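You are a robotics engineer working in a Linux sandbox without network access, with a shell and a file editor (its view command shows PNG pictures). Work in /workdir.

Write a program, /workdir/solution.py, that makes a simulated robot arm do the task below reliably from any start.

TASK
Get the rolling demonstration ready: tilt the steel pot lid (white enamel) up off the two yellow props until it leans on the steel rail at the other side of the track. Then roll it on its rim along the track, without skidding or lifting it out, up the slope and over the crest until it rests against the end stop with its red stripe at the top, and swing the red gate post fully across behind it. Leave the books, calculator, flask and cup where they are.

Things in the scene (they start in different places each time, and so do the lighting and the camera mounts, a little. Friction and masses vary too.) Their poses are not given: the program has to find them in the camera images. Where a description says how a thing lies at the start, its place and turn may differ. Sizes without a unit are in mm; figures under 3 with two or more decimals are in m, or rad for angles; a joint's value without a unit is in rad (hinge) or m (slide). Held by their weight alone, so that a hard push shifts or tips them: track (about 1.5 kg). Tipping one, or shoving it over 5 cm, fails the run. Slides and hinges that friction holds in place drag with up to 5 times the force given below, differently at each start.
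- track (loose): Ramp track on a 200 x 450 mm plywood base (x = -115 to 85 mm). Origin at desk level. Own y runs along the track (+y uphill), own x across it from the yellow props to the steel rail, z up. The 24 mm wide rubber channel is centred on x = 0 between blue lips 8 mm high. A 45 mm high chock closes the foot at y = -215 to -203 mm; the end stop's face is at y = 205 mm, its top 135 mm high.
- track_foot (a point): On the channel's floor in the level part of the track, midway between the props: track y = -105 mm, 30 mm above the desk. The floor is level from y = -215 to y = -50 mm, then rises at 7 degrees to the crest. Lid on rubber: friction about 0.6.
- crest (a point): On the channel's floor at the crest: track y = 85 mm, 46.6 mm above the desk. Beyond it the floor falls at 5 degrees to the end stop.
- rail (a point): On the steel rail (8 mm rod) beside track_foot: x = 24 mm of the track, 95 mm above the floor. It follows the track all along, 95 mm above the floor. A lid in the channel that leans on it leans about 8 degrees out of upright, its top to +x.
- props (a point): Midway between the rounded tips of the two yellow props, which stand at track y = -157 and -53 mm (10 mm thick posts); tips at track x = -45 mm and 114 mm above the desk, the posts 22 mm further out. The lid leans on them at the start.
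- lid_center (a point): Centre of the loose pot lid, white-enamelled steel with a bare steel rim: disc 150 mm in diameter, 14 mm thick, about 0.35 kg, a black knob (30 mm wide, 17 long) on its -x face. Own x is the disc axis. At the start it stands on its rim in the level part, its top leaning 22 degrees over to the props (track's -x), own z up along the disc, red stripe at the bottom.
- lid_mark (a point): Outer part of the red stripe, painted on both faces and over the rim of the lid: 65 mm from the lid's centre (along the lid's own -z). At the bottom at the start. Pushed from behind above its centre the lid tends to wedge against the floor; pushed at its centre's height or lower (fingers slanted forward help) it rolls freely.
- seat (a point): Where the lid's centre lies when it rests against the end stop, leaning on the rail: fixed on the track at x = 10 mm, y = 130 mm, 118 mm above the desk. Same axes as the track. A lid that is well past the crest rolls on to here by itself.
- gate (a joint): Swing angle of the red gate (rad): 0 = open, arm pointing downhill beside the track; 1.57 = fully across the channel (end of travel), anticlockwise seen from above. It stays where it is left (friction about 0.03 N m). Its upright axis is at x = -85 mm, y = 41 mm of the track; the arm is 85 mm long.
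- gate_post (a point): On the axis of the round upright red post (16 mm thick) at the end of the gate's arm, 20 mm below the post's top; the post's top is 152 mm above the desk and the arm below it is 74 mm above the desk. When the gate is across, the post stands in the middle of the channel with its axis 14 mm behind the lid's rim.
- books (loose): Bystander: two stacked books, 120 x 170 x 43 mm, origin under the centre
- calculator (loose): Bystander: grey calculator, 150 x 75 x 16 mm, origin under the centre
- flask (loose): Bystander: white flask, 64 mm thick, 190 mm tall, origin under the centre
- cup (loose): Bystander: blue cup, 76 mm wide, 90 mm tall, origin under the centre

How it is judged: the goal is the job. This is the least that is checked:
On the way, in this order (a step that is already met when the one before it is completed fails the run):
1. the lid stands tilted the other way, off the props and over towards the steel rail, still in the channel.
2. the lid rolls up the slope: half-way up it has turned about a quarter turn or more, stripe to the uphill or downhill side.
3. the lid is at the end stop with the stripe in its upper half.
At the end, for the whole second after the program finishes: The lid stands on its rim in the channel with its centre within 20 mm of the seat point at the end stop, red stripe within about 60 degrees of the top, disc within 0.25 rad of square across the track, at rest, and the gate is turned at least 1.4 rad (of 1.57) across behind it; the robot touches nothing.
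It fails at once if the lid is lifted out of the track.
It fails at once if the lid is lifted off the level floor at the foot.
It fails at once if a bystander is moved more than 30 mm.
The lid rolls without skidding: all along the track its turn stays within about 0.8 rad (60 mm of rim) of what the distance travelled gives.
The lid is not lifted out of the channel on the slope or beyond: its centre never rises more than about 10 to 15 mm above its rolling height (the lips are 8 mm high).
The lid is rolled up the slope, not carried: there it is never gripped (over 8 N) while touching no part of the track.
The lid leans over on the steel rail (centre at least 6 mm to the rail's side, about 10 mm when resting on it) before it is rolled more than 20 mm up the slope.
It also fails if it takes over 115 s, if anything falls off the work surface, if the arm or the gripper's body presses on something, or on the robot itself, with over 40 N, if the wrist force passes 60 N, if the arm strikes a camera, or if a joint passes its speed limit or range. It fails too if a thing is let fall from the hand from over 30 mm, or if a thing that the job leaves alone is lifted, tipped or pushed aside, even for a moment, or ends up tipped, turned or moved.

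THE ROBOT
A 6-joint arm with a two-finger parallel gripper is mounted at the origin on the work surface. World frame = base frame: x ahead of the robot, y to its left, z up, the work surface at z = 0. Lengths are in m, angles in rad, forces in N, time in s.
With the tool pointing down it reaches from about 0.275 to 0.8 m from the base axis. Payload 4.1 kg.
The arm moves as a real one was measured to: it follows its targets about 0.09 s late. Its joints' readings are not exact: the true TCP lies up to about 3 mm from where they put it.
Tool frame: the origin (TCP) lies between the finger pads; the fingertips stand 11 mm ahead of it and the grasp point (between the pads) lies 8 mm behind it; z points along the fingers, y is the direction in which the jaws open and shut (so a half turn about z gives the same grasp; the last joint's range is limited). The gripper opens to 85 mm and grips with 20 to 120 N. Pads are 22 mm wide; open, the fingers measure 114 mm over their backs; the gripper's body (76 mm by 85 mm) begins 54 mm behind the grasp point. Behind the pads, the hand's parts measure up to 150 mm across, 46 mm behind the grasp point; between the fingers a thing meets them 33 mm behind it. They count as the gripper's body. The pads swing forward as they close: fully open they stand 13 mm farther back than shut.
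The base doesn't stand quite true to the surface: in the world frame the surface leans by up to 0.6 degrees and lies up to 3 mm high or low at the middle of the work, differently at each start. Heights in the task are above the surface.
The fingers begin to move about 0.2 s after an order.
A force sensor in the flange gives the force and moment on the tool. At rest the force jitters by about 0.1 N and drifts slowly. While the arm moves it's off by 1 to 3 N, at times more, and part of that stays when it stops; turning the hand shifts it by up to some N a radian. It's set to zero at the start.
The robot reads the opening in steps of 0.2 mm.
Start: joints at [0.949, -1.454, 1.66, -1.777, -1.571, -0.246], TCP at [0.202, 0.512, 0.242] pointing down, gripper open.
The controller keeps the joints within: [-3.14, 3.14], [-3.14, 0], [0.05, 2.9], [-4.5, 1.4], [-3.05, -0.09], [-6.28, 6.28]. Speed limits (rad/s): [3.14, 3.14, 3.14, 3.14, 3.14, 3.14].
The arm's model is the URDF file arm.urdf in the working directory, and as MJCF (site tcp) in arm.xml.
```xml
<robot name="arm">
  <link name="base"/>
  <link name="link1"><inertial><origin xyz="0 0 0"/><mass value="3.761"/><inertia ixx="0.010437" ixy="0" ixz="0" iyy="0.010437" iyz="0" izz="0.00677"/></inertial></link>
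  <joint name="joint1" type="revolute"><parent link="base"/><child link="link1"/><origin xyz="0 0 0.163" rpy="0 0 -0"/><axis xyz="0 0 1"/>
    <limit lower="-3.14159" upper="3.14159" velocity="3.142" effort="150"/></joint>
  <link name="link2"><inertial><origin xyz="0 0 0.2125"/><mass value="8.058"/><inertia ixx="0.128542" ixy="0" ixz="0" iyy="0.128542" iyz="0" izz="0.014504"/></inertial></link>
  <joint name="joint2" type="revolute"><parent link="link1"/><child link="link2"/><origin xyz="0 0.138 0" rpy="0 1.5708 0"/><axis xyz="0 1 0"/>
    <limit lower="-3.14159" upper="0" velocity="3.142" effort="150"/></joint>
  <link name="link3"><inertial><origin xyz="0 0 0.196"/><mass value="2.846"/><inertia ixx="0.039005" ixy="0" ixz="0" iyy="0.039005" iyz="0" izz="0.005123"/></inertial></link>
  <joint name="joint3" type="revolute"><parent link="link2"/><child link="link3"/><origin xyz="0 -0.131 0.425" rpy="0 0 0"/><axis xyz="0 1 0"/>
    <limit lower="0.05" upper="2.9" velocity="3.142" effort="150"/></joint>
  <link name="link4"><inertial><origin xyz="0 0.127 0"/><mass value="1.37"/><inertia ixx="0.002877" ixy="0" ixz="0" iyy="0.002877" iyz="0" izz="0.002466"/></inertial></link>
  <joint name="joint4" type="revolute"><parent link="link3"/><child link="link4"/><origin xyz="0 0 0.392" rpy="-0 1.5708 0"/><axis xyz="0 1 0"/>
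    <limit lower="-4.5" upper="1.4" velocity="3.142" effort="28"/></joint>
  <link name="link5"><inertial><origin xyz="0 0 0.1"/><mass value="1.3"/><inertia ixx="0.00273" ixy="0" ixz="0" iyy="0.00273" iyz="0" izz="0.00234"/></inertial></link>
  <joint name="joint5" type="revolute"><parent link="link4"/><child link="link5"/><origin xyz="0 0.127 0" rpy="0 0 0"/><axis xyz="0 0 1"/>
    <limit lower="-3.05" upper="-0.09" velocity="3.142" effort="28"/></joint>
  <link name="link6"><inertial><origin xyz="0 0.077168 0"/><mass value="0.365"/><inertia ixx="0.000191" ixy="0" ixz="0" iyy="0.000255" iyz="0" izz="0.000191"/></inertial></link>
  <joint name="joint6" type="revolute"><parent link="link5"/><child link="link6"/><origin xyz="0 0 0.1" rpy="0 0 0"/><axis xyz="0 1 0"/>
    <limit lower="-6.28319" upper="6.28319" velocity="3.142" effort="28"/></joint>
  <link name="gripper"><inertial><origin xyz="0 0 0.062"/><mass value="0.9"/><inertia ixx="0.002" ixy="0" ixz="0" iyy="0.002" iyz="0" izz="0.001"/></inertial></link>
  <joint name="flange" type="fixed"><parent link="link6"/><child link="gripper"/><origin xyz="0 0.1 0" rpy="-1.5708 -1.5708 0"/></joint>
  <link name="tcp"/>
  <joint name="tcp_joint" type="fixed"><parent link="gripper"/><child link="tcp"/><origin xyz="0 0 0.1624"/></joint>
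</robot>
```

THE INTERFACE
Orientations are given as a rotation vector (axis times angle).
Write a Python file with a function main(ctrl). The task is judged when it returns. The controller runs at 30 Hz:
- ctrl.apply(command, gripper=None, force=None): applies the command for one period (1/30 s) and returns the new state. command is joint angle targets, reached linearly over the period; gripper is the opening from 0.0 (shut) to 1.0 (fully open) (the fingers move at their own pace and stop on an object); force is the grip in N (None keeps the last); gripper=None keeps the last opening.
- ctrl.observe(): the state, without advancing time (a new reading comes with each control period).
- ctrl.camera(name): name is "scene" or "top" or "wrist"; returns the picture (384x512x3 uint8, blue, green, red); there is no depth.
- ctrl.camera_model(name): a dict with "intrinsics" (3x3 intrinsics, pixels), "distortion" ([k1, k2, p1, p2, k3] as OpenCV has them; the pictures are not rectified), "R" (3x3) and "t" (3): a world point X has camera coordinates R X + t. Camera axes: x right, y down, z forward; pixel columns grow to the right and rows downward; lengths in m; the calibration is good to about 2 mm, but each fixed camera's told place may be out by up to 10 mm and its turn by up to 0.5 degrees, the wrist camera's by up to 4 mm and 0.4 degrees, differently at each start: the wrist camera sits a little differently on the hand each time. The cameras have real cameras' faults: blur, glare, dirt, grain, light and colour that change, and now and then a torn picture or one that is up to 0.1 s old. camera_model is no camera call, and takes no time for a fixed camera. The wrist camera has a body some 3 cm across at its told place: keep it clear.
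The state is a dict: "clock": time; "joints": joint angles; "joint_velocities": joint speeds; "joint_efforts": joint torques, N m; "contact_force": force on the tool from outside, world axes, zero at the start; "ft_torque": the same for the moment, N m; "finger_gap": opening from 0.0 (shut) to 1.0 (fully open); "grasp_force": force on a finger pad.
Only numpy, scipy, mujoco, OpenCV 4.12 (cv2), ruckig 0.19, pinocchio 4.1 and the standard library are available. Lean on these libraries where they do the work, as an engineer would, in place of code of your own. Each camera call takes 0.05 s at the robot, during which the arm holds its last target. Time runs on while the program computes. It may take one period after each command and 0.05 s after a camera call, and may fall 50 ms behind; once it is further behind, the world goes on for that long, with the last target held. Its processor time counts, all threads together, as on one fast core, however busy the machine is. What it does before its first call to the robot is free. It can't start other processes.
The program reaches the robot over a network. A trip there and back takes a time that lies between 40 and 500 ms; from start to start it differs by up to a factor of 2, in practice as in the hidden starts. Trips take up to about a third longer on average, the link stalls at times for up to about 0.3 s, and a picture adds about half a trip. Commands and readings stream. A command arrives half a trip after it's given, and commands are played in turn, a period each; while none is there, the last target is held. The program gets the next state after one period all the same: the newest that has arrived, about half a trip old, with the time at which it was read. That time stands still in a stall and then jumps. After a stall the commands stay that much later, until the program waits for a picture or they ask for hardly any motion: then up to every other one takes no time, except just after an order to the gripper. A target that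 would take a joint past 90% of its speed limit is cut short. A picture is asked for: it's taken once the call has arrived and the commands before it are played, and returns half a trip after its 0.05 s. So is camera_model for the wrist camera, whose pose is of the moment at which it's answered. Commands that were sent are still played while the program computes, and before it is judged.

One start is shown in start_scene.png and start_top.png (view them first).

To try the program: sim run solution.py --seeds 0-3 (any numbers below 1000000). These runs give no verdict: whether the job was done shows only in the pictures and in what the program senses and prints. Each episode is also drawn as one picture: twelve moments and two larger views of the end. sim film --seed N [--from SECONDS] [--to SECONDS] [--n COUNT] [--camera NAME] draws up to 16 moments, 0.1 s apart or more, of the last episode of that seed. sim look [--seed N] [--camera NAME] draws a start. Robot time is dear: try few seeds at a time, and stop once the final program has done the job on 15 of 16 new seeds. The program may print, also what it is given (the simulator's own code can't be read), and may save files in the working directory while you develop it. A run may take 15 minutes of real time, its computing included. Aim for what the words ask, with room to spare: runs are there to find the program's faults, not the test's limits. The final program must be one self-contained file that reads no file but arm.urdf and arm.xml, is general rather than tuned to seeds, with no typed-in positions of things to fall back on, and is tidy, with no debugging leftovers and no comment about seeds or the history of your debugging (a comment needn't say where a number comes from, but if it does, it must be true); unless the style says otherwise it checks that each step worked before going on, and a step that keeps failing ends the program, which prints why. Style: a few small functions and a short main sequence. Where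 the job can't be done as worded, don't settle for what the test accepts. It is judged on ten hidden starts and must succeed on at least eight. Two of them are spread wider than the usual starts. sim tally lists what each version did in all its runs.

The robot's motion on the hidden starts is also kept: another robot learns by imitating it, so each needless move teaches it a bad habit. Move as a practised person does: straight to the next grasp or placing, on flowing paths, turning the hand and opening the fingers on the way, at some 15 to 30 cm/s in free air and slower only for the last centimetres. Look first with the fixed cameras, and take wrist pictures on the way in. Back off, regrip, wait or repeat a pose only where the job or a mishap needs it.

View /workdir/start_scene.png

View /workdir/start_top.png

```bash
cd /workdir; ls -la; cat arm.xml; sim --help; nproc; python -V
```

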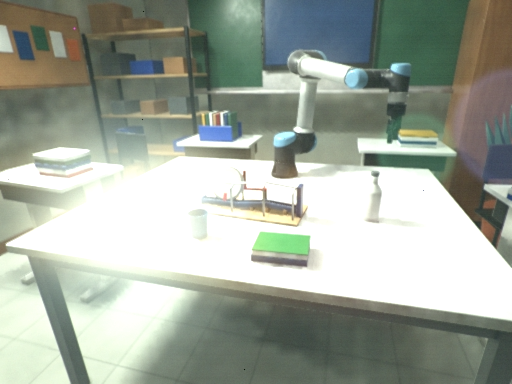

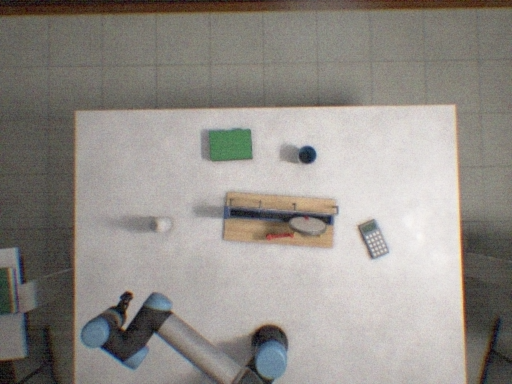

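```text
total 544
drwxr-xr-x  3 agent agent   4096 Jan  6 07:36 .
drwxr-xr-x 23 root  root    4096 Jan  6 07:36 ..
-rw-r--r--  1 agent agent   2853 Jan  1  1970 arm.urdf
-rw-r--r--  1 agent agent   1908 Jan  1  1970 arm.xml
drwxr-xr-x  2 agent agent   4096 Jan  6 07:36 pics
-rw-r--r--  1 agent agent 210852 Jan  1  1970 start_scene.png
-rw-r--r--  1 agent agent 322040 Jan  1  1970 start_top.png
<mujoco model="arm">
  <compiler angle="radian" eulerseq="XYZ"/>
  <worldbody>
    <body name="link1" pos="0 0 0.163" euler="0 0 -0">
      <joint name="joint1" axis="0 0 1" range="-3.14159 3.14159" armature="2.92"/>
      <inertial pos="0 0 0" mass="3.761" fullinertia="0.010437 0.010437 0.00677 0 0 0"/>
      <body name="link2" pos="0 0.138 0" euler="0 1.5708 0">
        <joint name="joint2" axis="0 1 0" range="-3.14159 0" armature="2.92"/>
        <inertial pos="0 0 0.2125" mass="8.058" fullinertia="0.128542 0.128542 0.014504 0 0 0"/>
        <body name="link3" pos="0 -0.131 0.425" euler="0 0 0">
          <joint name="joint3" axis="0 1 0" range="0.05 2.9" armature="2.59"/>
          <inertial pos="0 0 0.196" mass="2.846" fullinertia="0.039005 0.039005 0.005123 0 0 0"/>
          <body name="link4" pos="0 0 0.392" euler="-0 1.5708 0">
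            <joint name="joint4" axis="0 1 0" range="-4.5 1.4" armature="0.302"/>
            <inertial pos="0 0.127 0" mass="1.37" fullinertia="0.002877 0.002877 0.002466 0 0 0"/>
            <body name="link5" pos="0 0.127 0" euler="0 0 0">
              <joint name="joint5" axis="0 0 1" range="-3.05 -0.09" armature="0.297"/>
              <inertial pos="0 0 0.1" mass="1.3" fullinertia="0.00273 0.00273 0.00234 0 0 0"/>
              <body name="link6" pos="0 0 0.1" euler="0 0 0">
                <joint name="joint6" axis="0 1 0" range="-6.28319 6.28319" armature="0.292"/>
                <inertial pos="0 0.077168 0" mass="0.365" fullinertia="0.000191 0.000255 0.000191 0 0 0"/>
                <body name="gripper" pos="0 0.1 0" euler="-1.5708 -1.5708 0">
                  <inertial pos="0 0 0.062" mass="0.9" diaginertia="0.002 0.002 0.001"/>
                  <site name="tcp" pos="0 0 0.1624"/>
                </body>
              </body>
            </body>
          </body>
        </body>
      </body>
    </body>
  </worldbody>
</mujoco>usage: sim [-h] {run,look,film,tally} ...

positional arguments:
  {run,look,film,tally}

options:
  -h, --help            show this help message and exit
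4
Python 3.13.15
```

```bash
cd /workdir; sim run --help; sim look --help; sim film --help; sim tally; for s in 0 1 2 3 4 5; do sim look --seed $s --camera top; done; ls pics
```

```text
usage: sim run [-h] [--seeds SEEDS] [--film] program

positional arguments:
  program

options:
  -h, --help     show this help message and exit
  --seeds SEEDS
  --film
usage: sim look [-h] [--seed SEED] [--camera CAMERA]

options:
  -h, --help       show this help message and exit
  --seed SEED
  --camera CAMERA
usage: sim film [-h] [--seed SEED] [--from START] [--to STOP] [--n N]
                [--camera CAMERA]

options:
  -h, --help       show this help message and exit
  --seed SEED
  --from START
  --to STOP
  --n N
  --camera CAMERA
no runs yet
picture: /workdir/pics/look_1.png
picture: /workdir/pics/look_2.png
picture: /workdir/pics/look_3.png
picture: /workdir/pics/look_4.png
picture: /workdir/pics/look_5.png
picture: /workdir/pics/look_6.png
look_1.png
look_2.png
look_3.png
look_4.png
look_5.png
look_6.png
```

```bash
cd /workdir; for s in 0 1 2 3 4 5; do sim look --seed $s --camera scene; done; sim look --seed 0 --camera wrist; python -c "
import cv2,numpy as np
I=[cv2.imread(f'pics/look_{i}.png') for i in range(1,13)]
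print(I[0].shape)
cv2.imwrite('a.png',np.vstack([np.hstack(I[0:3]),np.hstack(I[3:6])]))
cv2.imwrite('b.png',np.vstack([np.hstack(I[6:9]),np.hstack(I[9:12])]))"
```

View /workdir/a.png

View /workdir/b.png

View /workdir/pics/look_13.png

```text
picture: /workdir/pics/look_7.png
picture: /workdir/pics/look_8.png
picture: /workdir/pics/look_9.png
picture: /workdir/pics/look_10.png
picture: /workdir/pics/look_11.png
picture: /workdir/pics/look_12.png
picture: /workdir/pics/look_13.png
(384, 512, 3)
```

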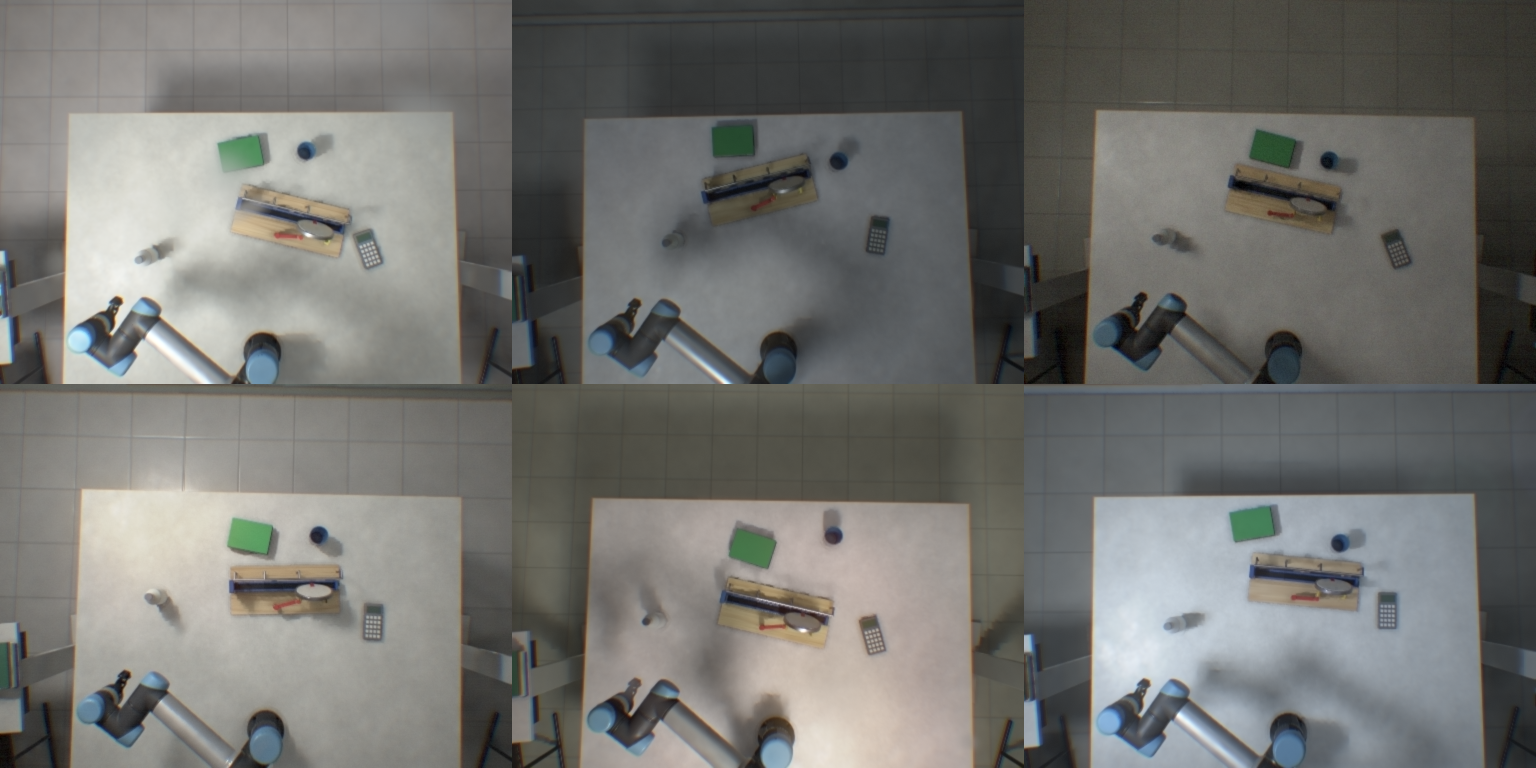

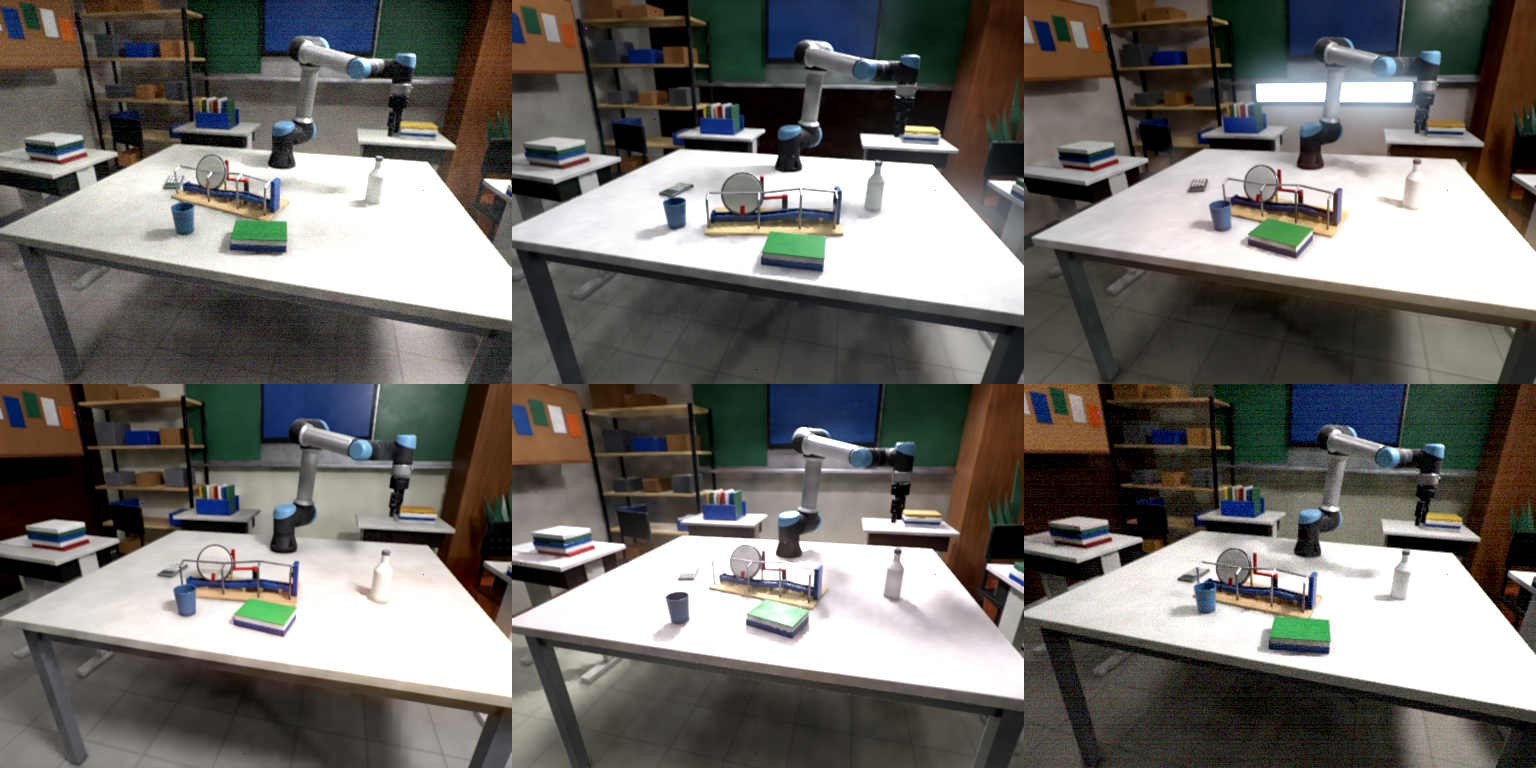

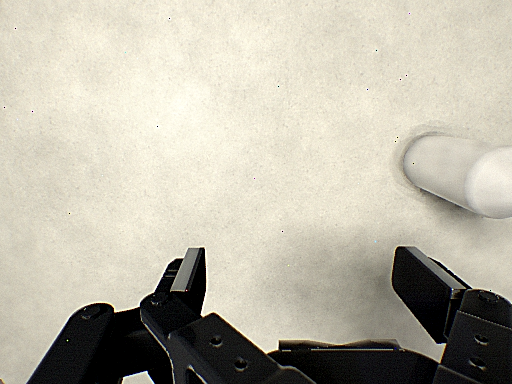

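```bash
cd /workdir; mkdir -p d; cat > probe.py <<'E'
import numpy as np, cv2, pickle, mujoco, time
from scipy.spatial.transform import Rotation as Rot
m=mujoco.MjModel.from_xml_path('arm.xml'); d=mujoco.MjData(m)
def fk(q):
    d.qpos[:]=q; mujoco.mj_kinematics(m,d); mujoco.mj_comPos(m,d)
    return d.site_xpos[0].copy(), d.site_xmat[0].reshape(3,3).copy()
def ik(p,R,q):
    q=np.array(q); J=np.zeros((6,6))
    for _ in range(30):
        p0,R0=fk(q); e=np.r_[p-p0,Rot.from_matrix(R@R0.T).as_rotvec()]
        if np.abs(e).max()<1e-6: break
        mujoco.mj_jacSite(m,d,J[:3],J[3:],0); q+=np.linalg.solve(J,e)
    return q
def main(ctrl):
    out=[]
    def snap(n):
        t=ctrl.observe()['clock']
        im=ctrl.camera(n); cm=ctrl.camera_model(n); s=ctrl.observe()
        out.append((n,im,cm,s)); print(n,t,s['clock'])
    for n in ['top','scene','wrist']: snap(n); print(out[-1][2])
    q=np.array(ctrl.observe()['joints']); p,R=fk(q); print(p,R)
    cm=out[-1][2]; Rc=np.array(cm['R']); c=-Rc.T@np.array(cm['t'])
    print('cam in tool',R.T@(c-p),R.T@Rc.T)
    def go(p1,R1,T,g):
        nonlocal q
        p0,R0=fk(q); rv=Rot.from_matrix(R1@R0.T).as_rotvec(); n=int(T*30)
        for i in range(1,n+1):
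            s=i/n; s=s*s*(3-2*s)
            q=ik(p0+s*(np.array(p1)-p0),Rot.from_rotvec(s*rv).as_matrix()@R0,q); ctrl.apply(q,gripper=g)
        for i in range(8): ctrl.apply(q)
    def O(yaw,tilt=0): return Rot.from_euler('z',yaw).as_matrix()@np.diag([1,-1,-1.])@Rot.from_euler('y',tilt).as_matrix()
    yaw=np.arctan2(R[1,0],R[0,0]); print('yaw',yaw)
    go([.3,.35,.35],R,1.2,0)
    for P,Y in [([.45,0,.33],0),([.5,-.1,.27],0),([.55,-.2,.27],np.pi/2)]:
        k=0 if abs(yaw)<np.pi/2 else np.pi
        go(P,O(k+Y*(1 if k==0 else -1)),2,0); snap('wrist'); print(q)
    snap('scene');snap('top')
    pickle.dump(out,open(f'd/probe_{int(time.time()*1000)%10000000}.pkl','wb'))
E
sim run probe.py --seeds 0; ls d
```

```text
seed 0: ran (12.96 s)
  peaks (forces smoothed over 0.04 s; joint_speed as a share of its limit): {'wrist_N': 1.95, 'joint_speed': 0.4}
  printed:
    top 0.0 0.225
    {'intrinsics': array([[428.312,   0.   , 255.5  ],
           [  0.   , 428.312, 191.5  ],
           [  0.   ,   0.   ,   1.   ]]), 'distortion': array([0., 0., 0., 0., 0.]), 'R': array([[-0.01020259, -0.99993605, -0.00487854],
           [-0.99826064,  0.01046855, -0.05801816],
           [ 0.05806552,  0.00427812, -0.99830361]]), 't': array([0.03204909, 0.64639291, 1.73023879])}
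    scene 0.225 0.5583
    {'intrinsics': array([[312.56 ,   0.   , 259.212],
           [  0.   , 312.12 , 193.892],
           [  0.   ,   0.   ,   1.   ]]), 'distortion': array([-0.05513,  0.06234, -0.00062,  0.00087, -0.02063]), 'R': array([[-0.24958602,  0.96821967,  0.0160466 ],
           [ 0.37463262,  0.11182631, -0.92040495],
           [-0.89294861, -0.22370862, -0.39063696]]), 't': array([ 0.11653148, -0.14552451,  1.71823394])}
    wrist 0.5583 1.075
    {'intrinsics': array([[314.368,   0.   , 249.524],
           [  0.   , 313.496, 193.508],
           [  0.   ,   0.   ,   1.   ]]), 'distortion': array([-0.05149,  0.05464, -0.00058,  0.00043, -0.01781]), 'R': array([[ 9.30291837e-01, -3.66820130e-01,  3.00896031e-04],
           [-3.53897686e-01, -8.97302839e-01,  2.63825781e-01],
           [-9.65066122e-02, -2.45541456e-01, -9.64570302e-01]]), 't': array([0.02120036, 0.49576619, 0.5239495 ])}
    [0.20184288 0.51160805 0.24231294] [[ 3.67013705e-01  9.30215534e-01  1.82442956e-05]
     [ 9.30215534e-01 -3.67013705e-01  1.30330708e-05]
     [ 1.88194714e-05  1.21878116e-05 -1.00000000e+00]]
    cam in tool [ 0.06644594 -0.02142993 -0.13226992] [[ 2.08076314e-04 -9.64565376e-01 -2.63843879e-01]
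     [ 9.99999937e-01  1.24530337e-04  3.33373849e-04]
     [-2.88704304e-04 -2.63843932e-01  9.64565341e-01]]
    yaw 1.1949996732478914
    wrist 4.8083 5.3
    [-0.30236501 -1.71794472  1.69499834 -1.5478562  -1.57079282 -0.30236134]
    wrist 7.575 8.1417
    [-0.46331477 -1.56152882  1.70379433 -1.71306754 -1.57079304 -0.4633111 ]
    wrist 10.4 10.8833
    [-0.5797879  -1.37994133  1.5023925  -1.69325177 -1.57079834 -2.15058055]
    scene 10.8833 11.2083
    top 11.2083 11.5667
seed 0 drawn, picture: /workdir/pics/film_1_0.png
1 run
probe_1056543.pkl
```

```bash
cd /workdir; python -c "
import cv2,numpy as np,pickle,glob
o=pickle.load(open(glob.glob('d/probe*')[0],'rb'))
up=lambda i:cv2.resize(i,None,fx=2,fy=2,interpolation=cv2.INTER_CUBIC)
t=cv2.resize(o[0][1][170:266,220:348+0],None,fx=8,fy=8,interpolation=cv2.INTER_CUBIC)
cv2.imwrite('a.png',np.vstack([np.hstack([up(o[3][1]),up(o[4][1])]),np.hstack([up(o[5][1]),t])]))
cv2.imwrite('b.png',cv2.resize(o[1][1][140:236,165:293],None,fx=8,fy=8,interpolation=cv2.INTER_CUBIC))"
```

View /workdir/a.png

View /workdir/pics/film_1_0.png

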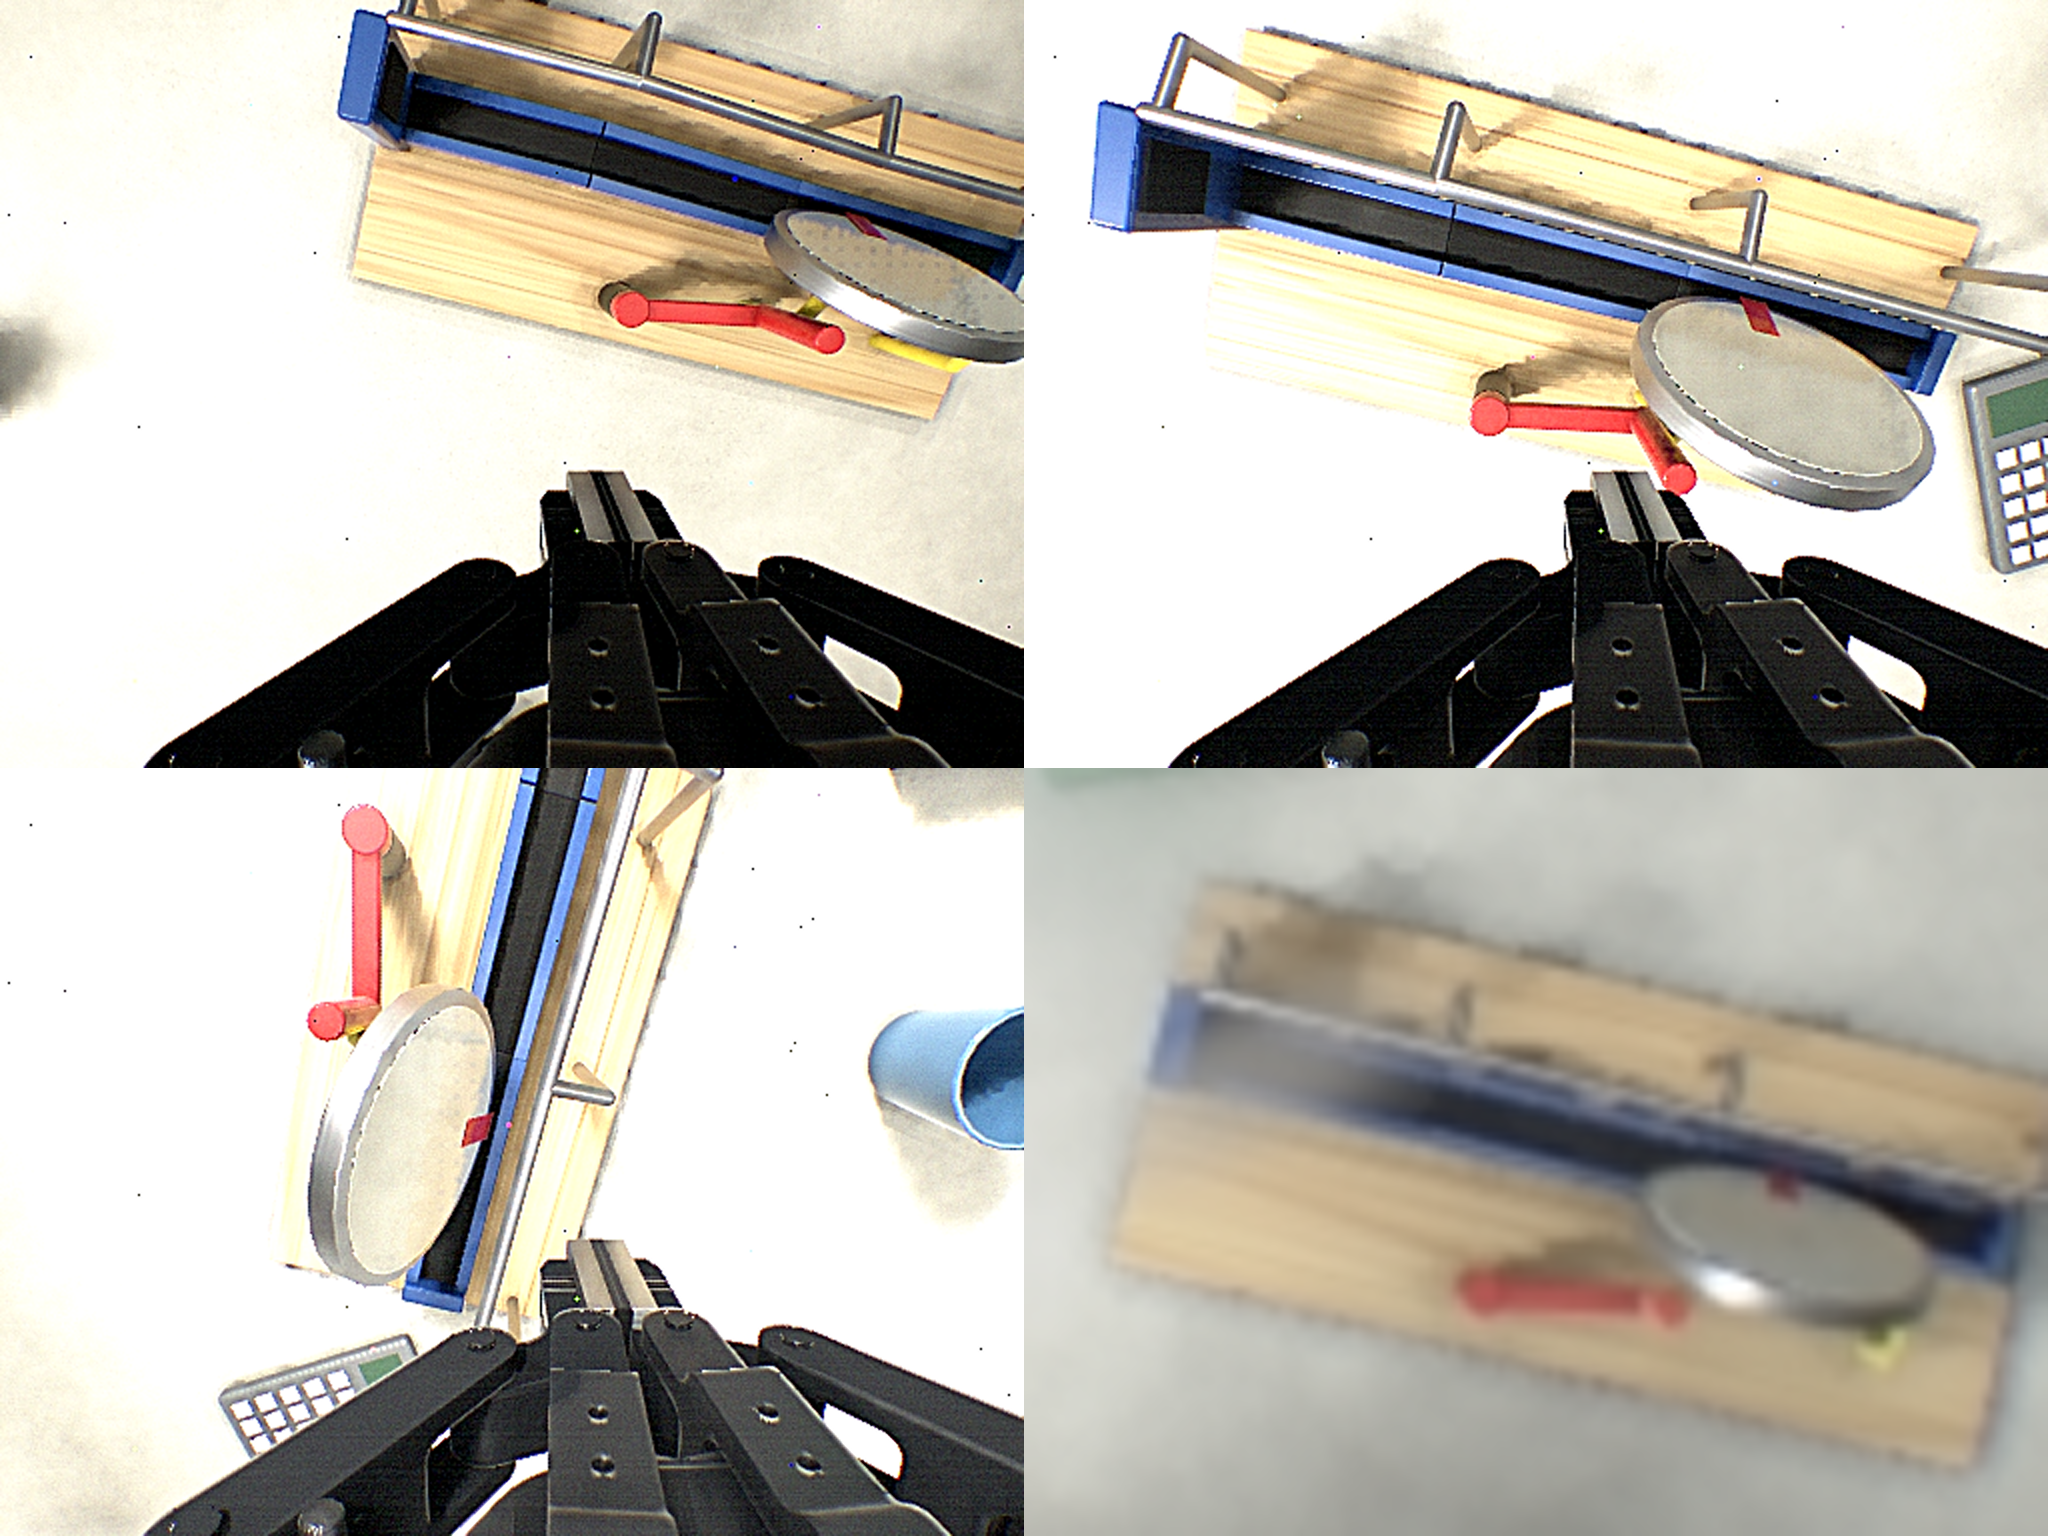

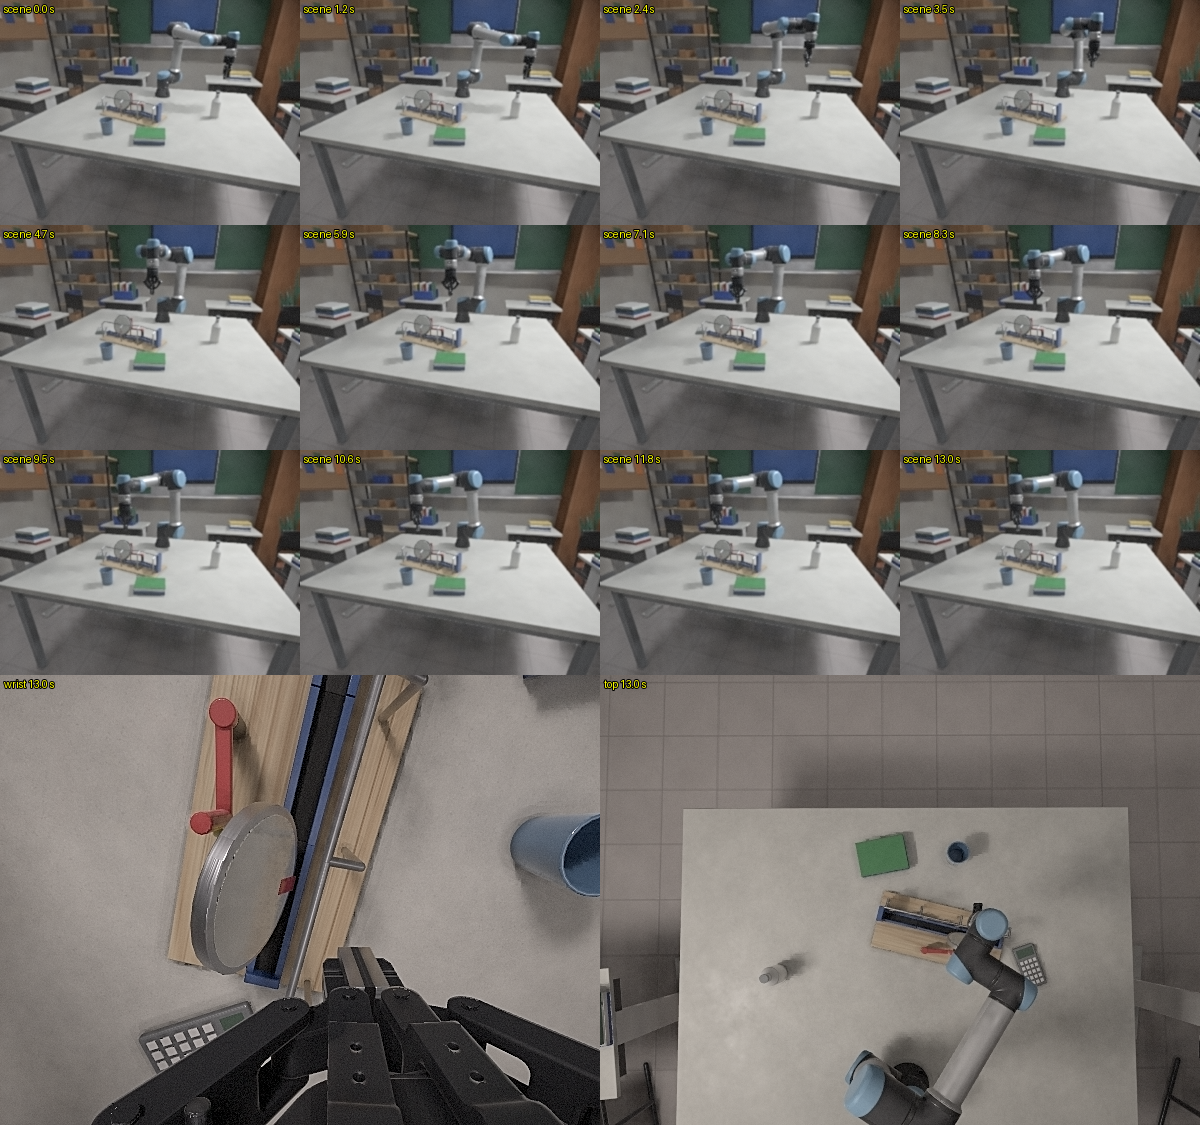

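```bash
cd /workdir; cat > m1.py <<'E'
import pickle,glob,numpy as np,cv2
from probe import fk
from scipy.optimize import least_squares
from scipy.spatial.transform import Rotation as Rot
np.set_printoptions(precision=4,suppress=True)
o=pickle.load(open(glob.glob('d/probe*')[0],'rb'))
for n,im,cm,s in o:
    if n=='wrist':
        p,R=fk(s['joints']); c=-cm['R'].T@cm['t']; print(R.T@(c-p)*1000,Rot.from_matrix(R.T@cm['R'].T).as_rotvec(),s['contact_force'],s['finger_gap'])
for i,k in enumerate([3,4,5]): cv2.imwrite(f'w{i}.png',cv2.resize(o[k][1],None,fx=4,fy=4,interpolation=cv2.INTER_CUBIC))
E
python m1.py
```

View /workdir/w1.png

View /workdir/b.png

```text
[  66.4459  -21.4299 -132.2699] [-0.2098 -0.2093  1.5604] [-0.2507 -0.093   0.0594] 0.9991100702576111
[  66.4448  -21.4344 -132.2813] [-0.2098 -0.2093  1.5604] [ 4.2977 -4.0809 -0.8034] 0.0
[  66.4441  -21.433  -132.2829] [-0.2098 -0.2093  1.5604] [ 5.2648 -3.7272  0.0213] 0.0
[  66.4406  -21.4322 -132.2781] [-0.2098 -0.2093  1.5605] [-2.8589  1.1493  0.0285] 0.0
```

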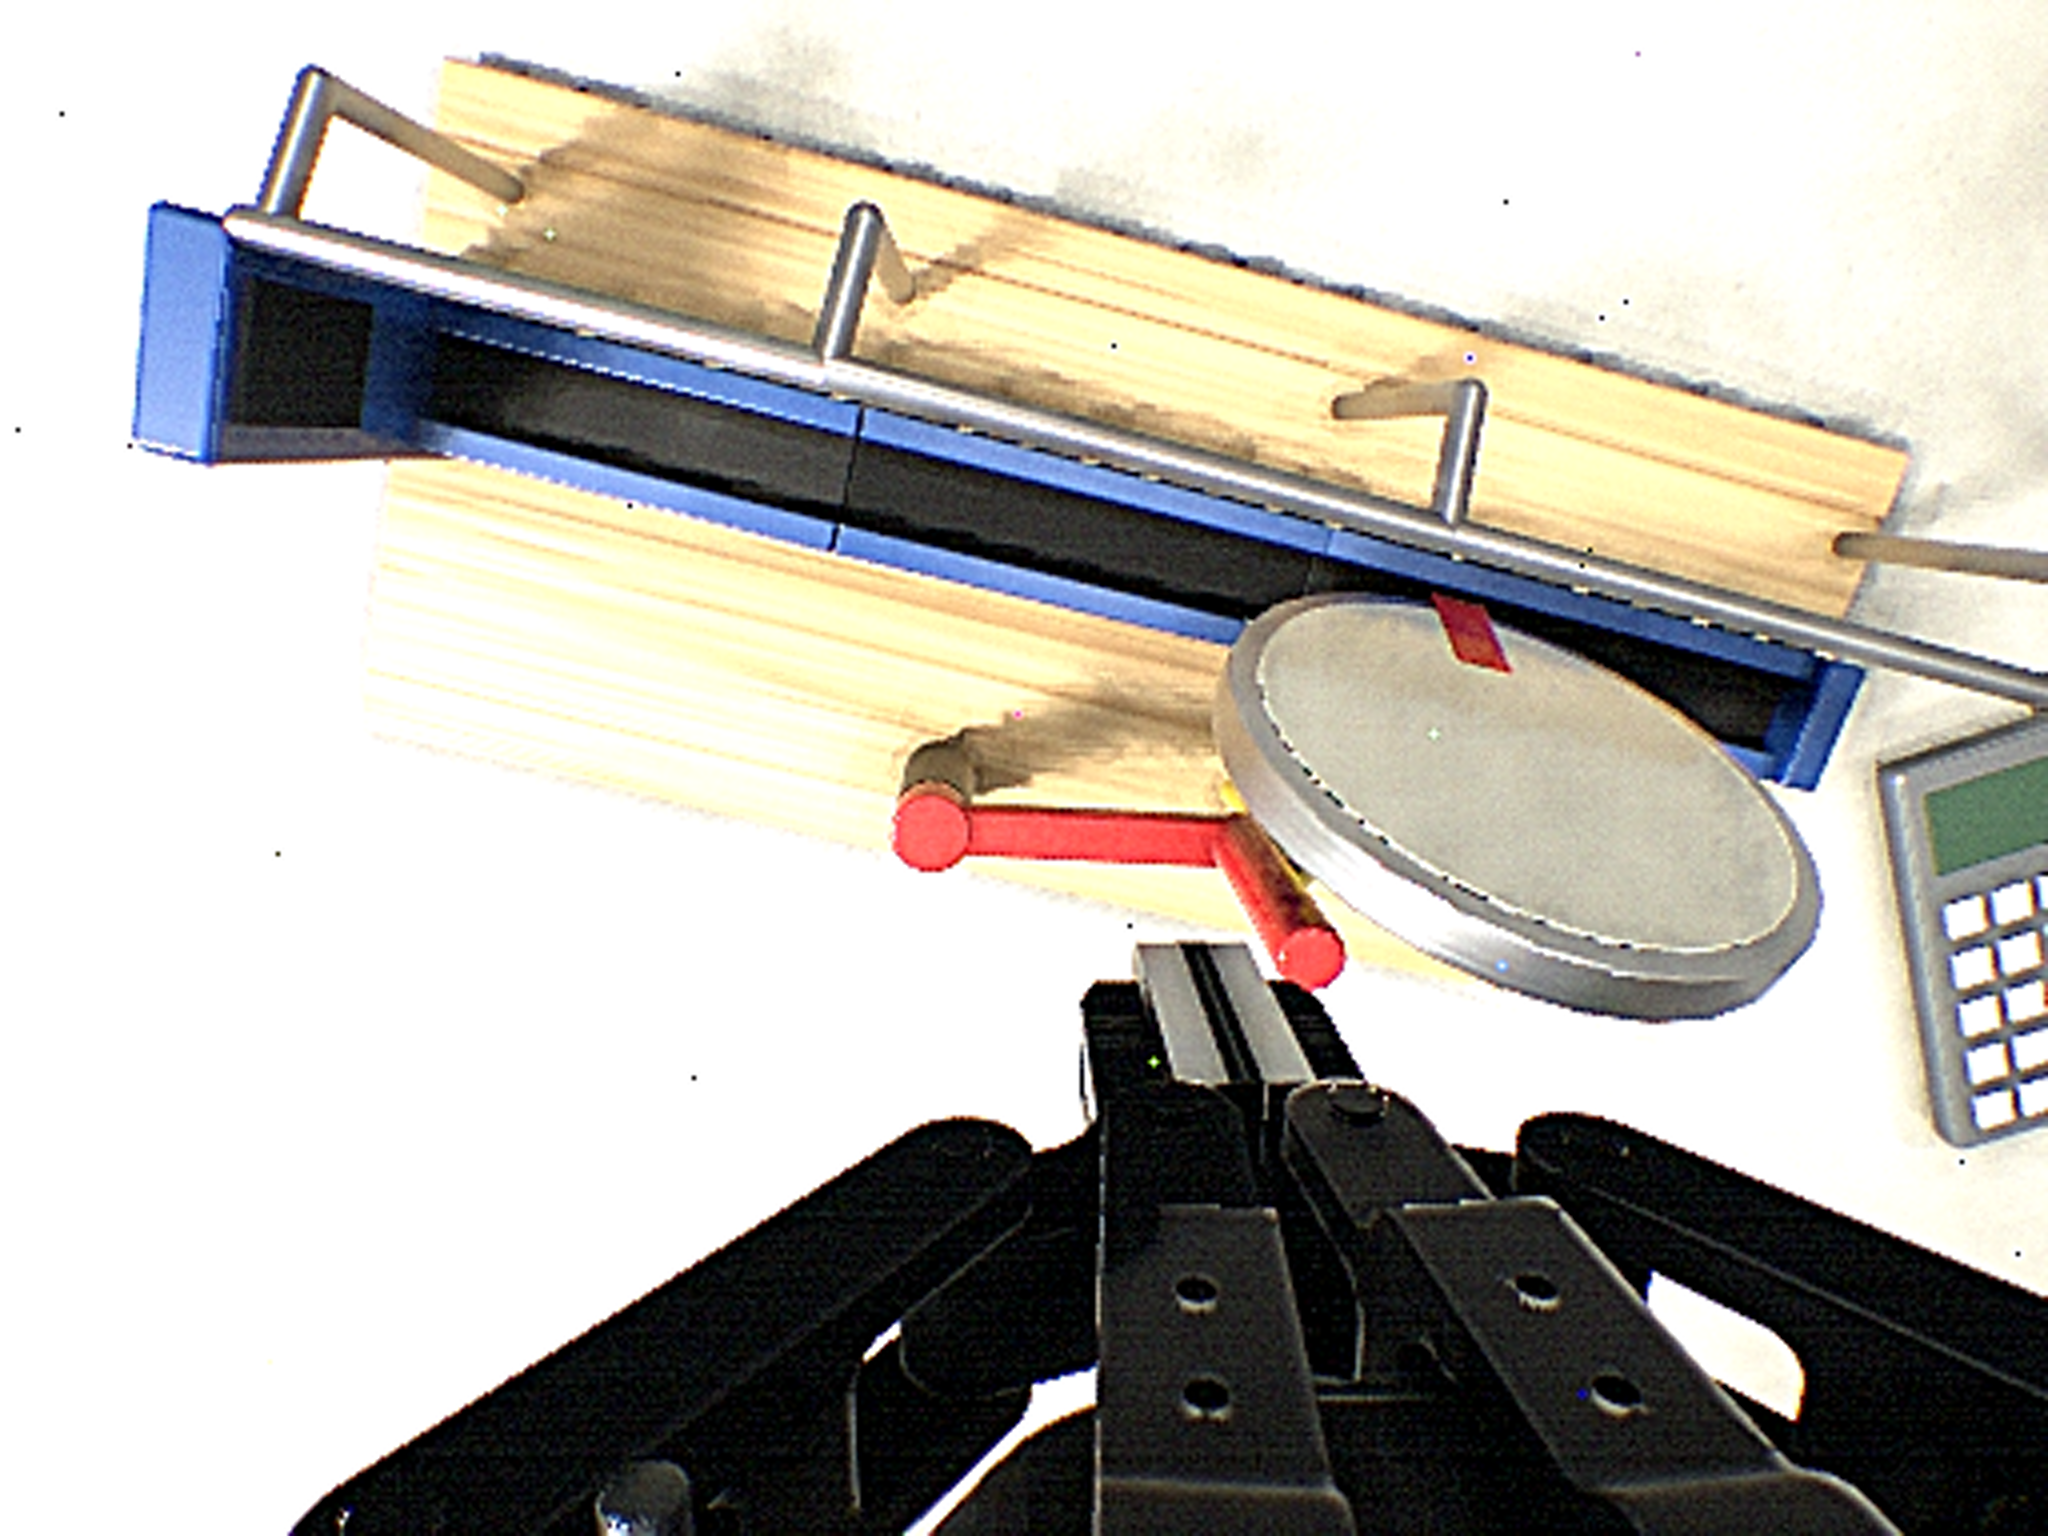

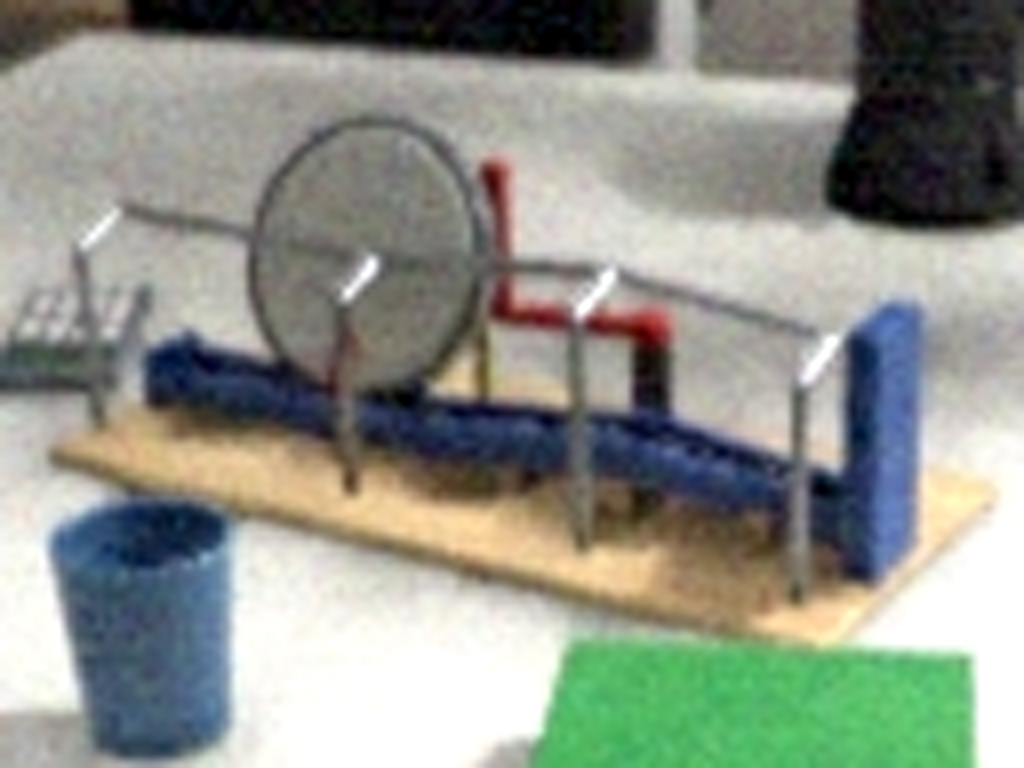

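```bash
cd /workdir; cat > m2.py <<'E'
import pickle,glob,numpy as np,cv2
from scipy.optimize import least_squares
from scipy.spatial.transform import Rotation as Rot
np.set_printoptions(precision=2,suppress=True)
o=pickle.load(open(glob.glob('d/probe*')[0],'rb'))
def proj(cm,P): return cv2.projectPoints(np.array(P,float).reshape(-1,3),cv2.Rodrigues(cm['R'])[0],cm['t'],cm['intrinsics'],cm['distortion'])[0].reshape(-1,2)
names='y1 zb ws ys lw zh g wc zc'.split()
def res(x):
    y1,zb,ws,ys,lw,zh,g,wc,zc=x[6:15]; y0=y1-450
    post=(-85+85*np.sin(g),41-85*np.cos(g),152)
    L=[(4,4,0,[((85,y1,zb),(444,58)),((85,y0,zb),(1910,455)),((-115,y1,zb),(362,735)),((ws,ys,135),(152,203)),((-ws,ys,135),(133,443)),((-ws,205,135),(212,463)),((-lw,85,54.6),(833,550)),((-12,85,54.6),(838,524)),((12,85,54.6),(857,440)),((12,-50,38),(1328,553)),((-85,41,zh),(932,830)),(post,(1311,957)),((-wc,-215,zc),(1815,790)),((-wc,-203,zc),(1783,785)),((24,85,141.6),(828,370)),((24,-50,125),(1450,535))]),
    (3,2,0,[((-115,y1,zb),(352,275)),((-115,y0,zb),(935,418)),((ws,ys,135),(357,10)),((-ws,ys,135),(339,117)),((-ws,205,135),(372,123)),((-lw,85,54.6),(590,187)),((-85,41,zh),(630,308)),(post,(828,338))]),
    (5,2,0,[((-85,41,zh),(364,59)),(post,(326,253)),((-wc,-215,zc),(402,530)),((wc,-215,zc),(462,543))])]
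    R=Rot.from_rotvec(x[3:6]).as_matrix(); r=[]
    for k,s,_,pts in L:
        P=np.array([p for p,_ in pts])/1000@R.T+x[:3]/1000+(x[15+3*(k-4 if k==5 else 0):18+3*(k-4 if k==5 else 0)]/1000*(k!=4))
        r+=list((proj(o[k][2],P)-((np.array([u for _,u in pts])+.5)/s-.5)).ravel())
    return np.r_[r,x[15:]/3]
s=least_squares(res,np.r_[600,-60,0,0,0,-.25,230,10,25,225,20,80,-.2,24,45,np.zeros(6)])
print(s.x[:3],np.degrees(s.x[3:6]),dict(zip(names,s.x[6:15].round(2))),s.x[15:]);print(s.fun)
# finger outline on the pad's side plane
from probe import fk
cm=o[4][2]; p,R=fk(o[4][3]['joints'])
def back(u,x):
    n=cv2.undistortPoints(np.array([[(np.array(u)+.5)/4-.5]]),cm['intrinsics'],cm['distortion']).ravel()
    d=R.T@cm['R'].T@np.r_[n,1]; c=R.T@(-cm['R'].T@cm['t']-p)*1000
    return c+d*(x-c[0])/d[0]
for u,x in [((1138,944),11),((1246,944),11),((1172,1081),11),((1313,1080),11),((1090,983),7),((1310,983),7),((1090,983),11),((1310,983),11),((1355,1108),19.5),((960,1120),7),((1570,1115),7)]: print(u,back(u,x))
E
python m2.py
```

```text
[ 533.09 -119.91    1.95] [  0.49   0.78 -13.87] {'y1': np.float64(224.58), 'zb': np.float64(9.96), 'ws': np.float64(23.68), 'ys': np.float64(221.38), 'lw': np.float64(19.22), 'zh': np.float64(72.18), 'g': np.float64(0.19), 'wc': np.float64(19.45), 'zc': np.float64(42.95)} [-0.36  0.04 -2.69  3.38 -0.58  0.94]
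[ 0.21  0.07  0.93 -0.44 -0.46 -1.15 -0.17  0.06  0.23  0.49  0.51  0.35
 -0.07  0.26  0.08  0.22  0.09 -0.94 -0.92  0.21  0.19  0.3   1.18  0.33
  0.51  0.48 -0.63 -0.55 -0.36  0.17 -1.3  -0.72  0.35  0.93 -1.23  0.6
  0.12  0.13 -0.14 -0.97 -0.07  0.26 -1.21 -0.63  0.45  0.34  1.28 -0.18
  0.43  0.4  -0.14 -0.4  -0.42  0.04 -0.39 -0.03 -0.12  0.01 -0.9   1.13
 -0.19  0.31]
(1138, 944) [11.   -5.86 -1.42]
(1246, 944) [11.    6.28 -1.48]
(1172, 1081) [ 11.    -6.12 -32.43]
(1313, 1080) [ 11.     6.43 -32.35]
(1090, 983) [  7.   -11.28  -3.09]
(1310, 983) [ 7.   13.36 -3.23]
(1090, 983) [ 11.   -11.96 -11.78]
(1310, 983) [ 11.    11.02 -11.91]
(1355, 1108) [ 19.5    4.22 -51.77]
(960, 1120) [  7.   -24.94 -32.24]
(1570, 1115) [  7.    30.23 -31.8 ]
```

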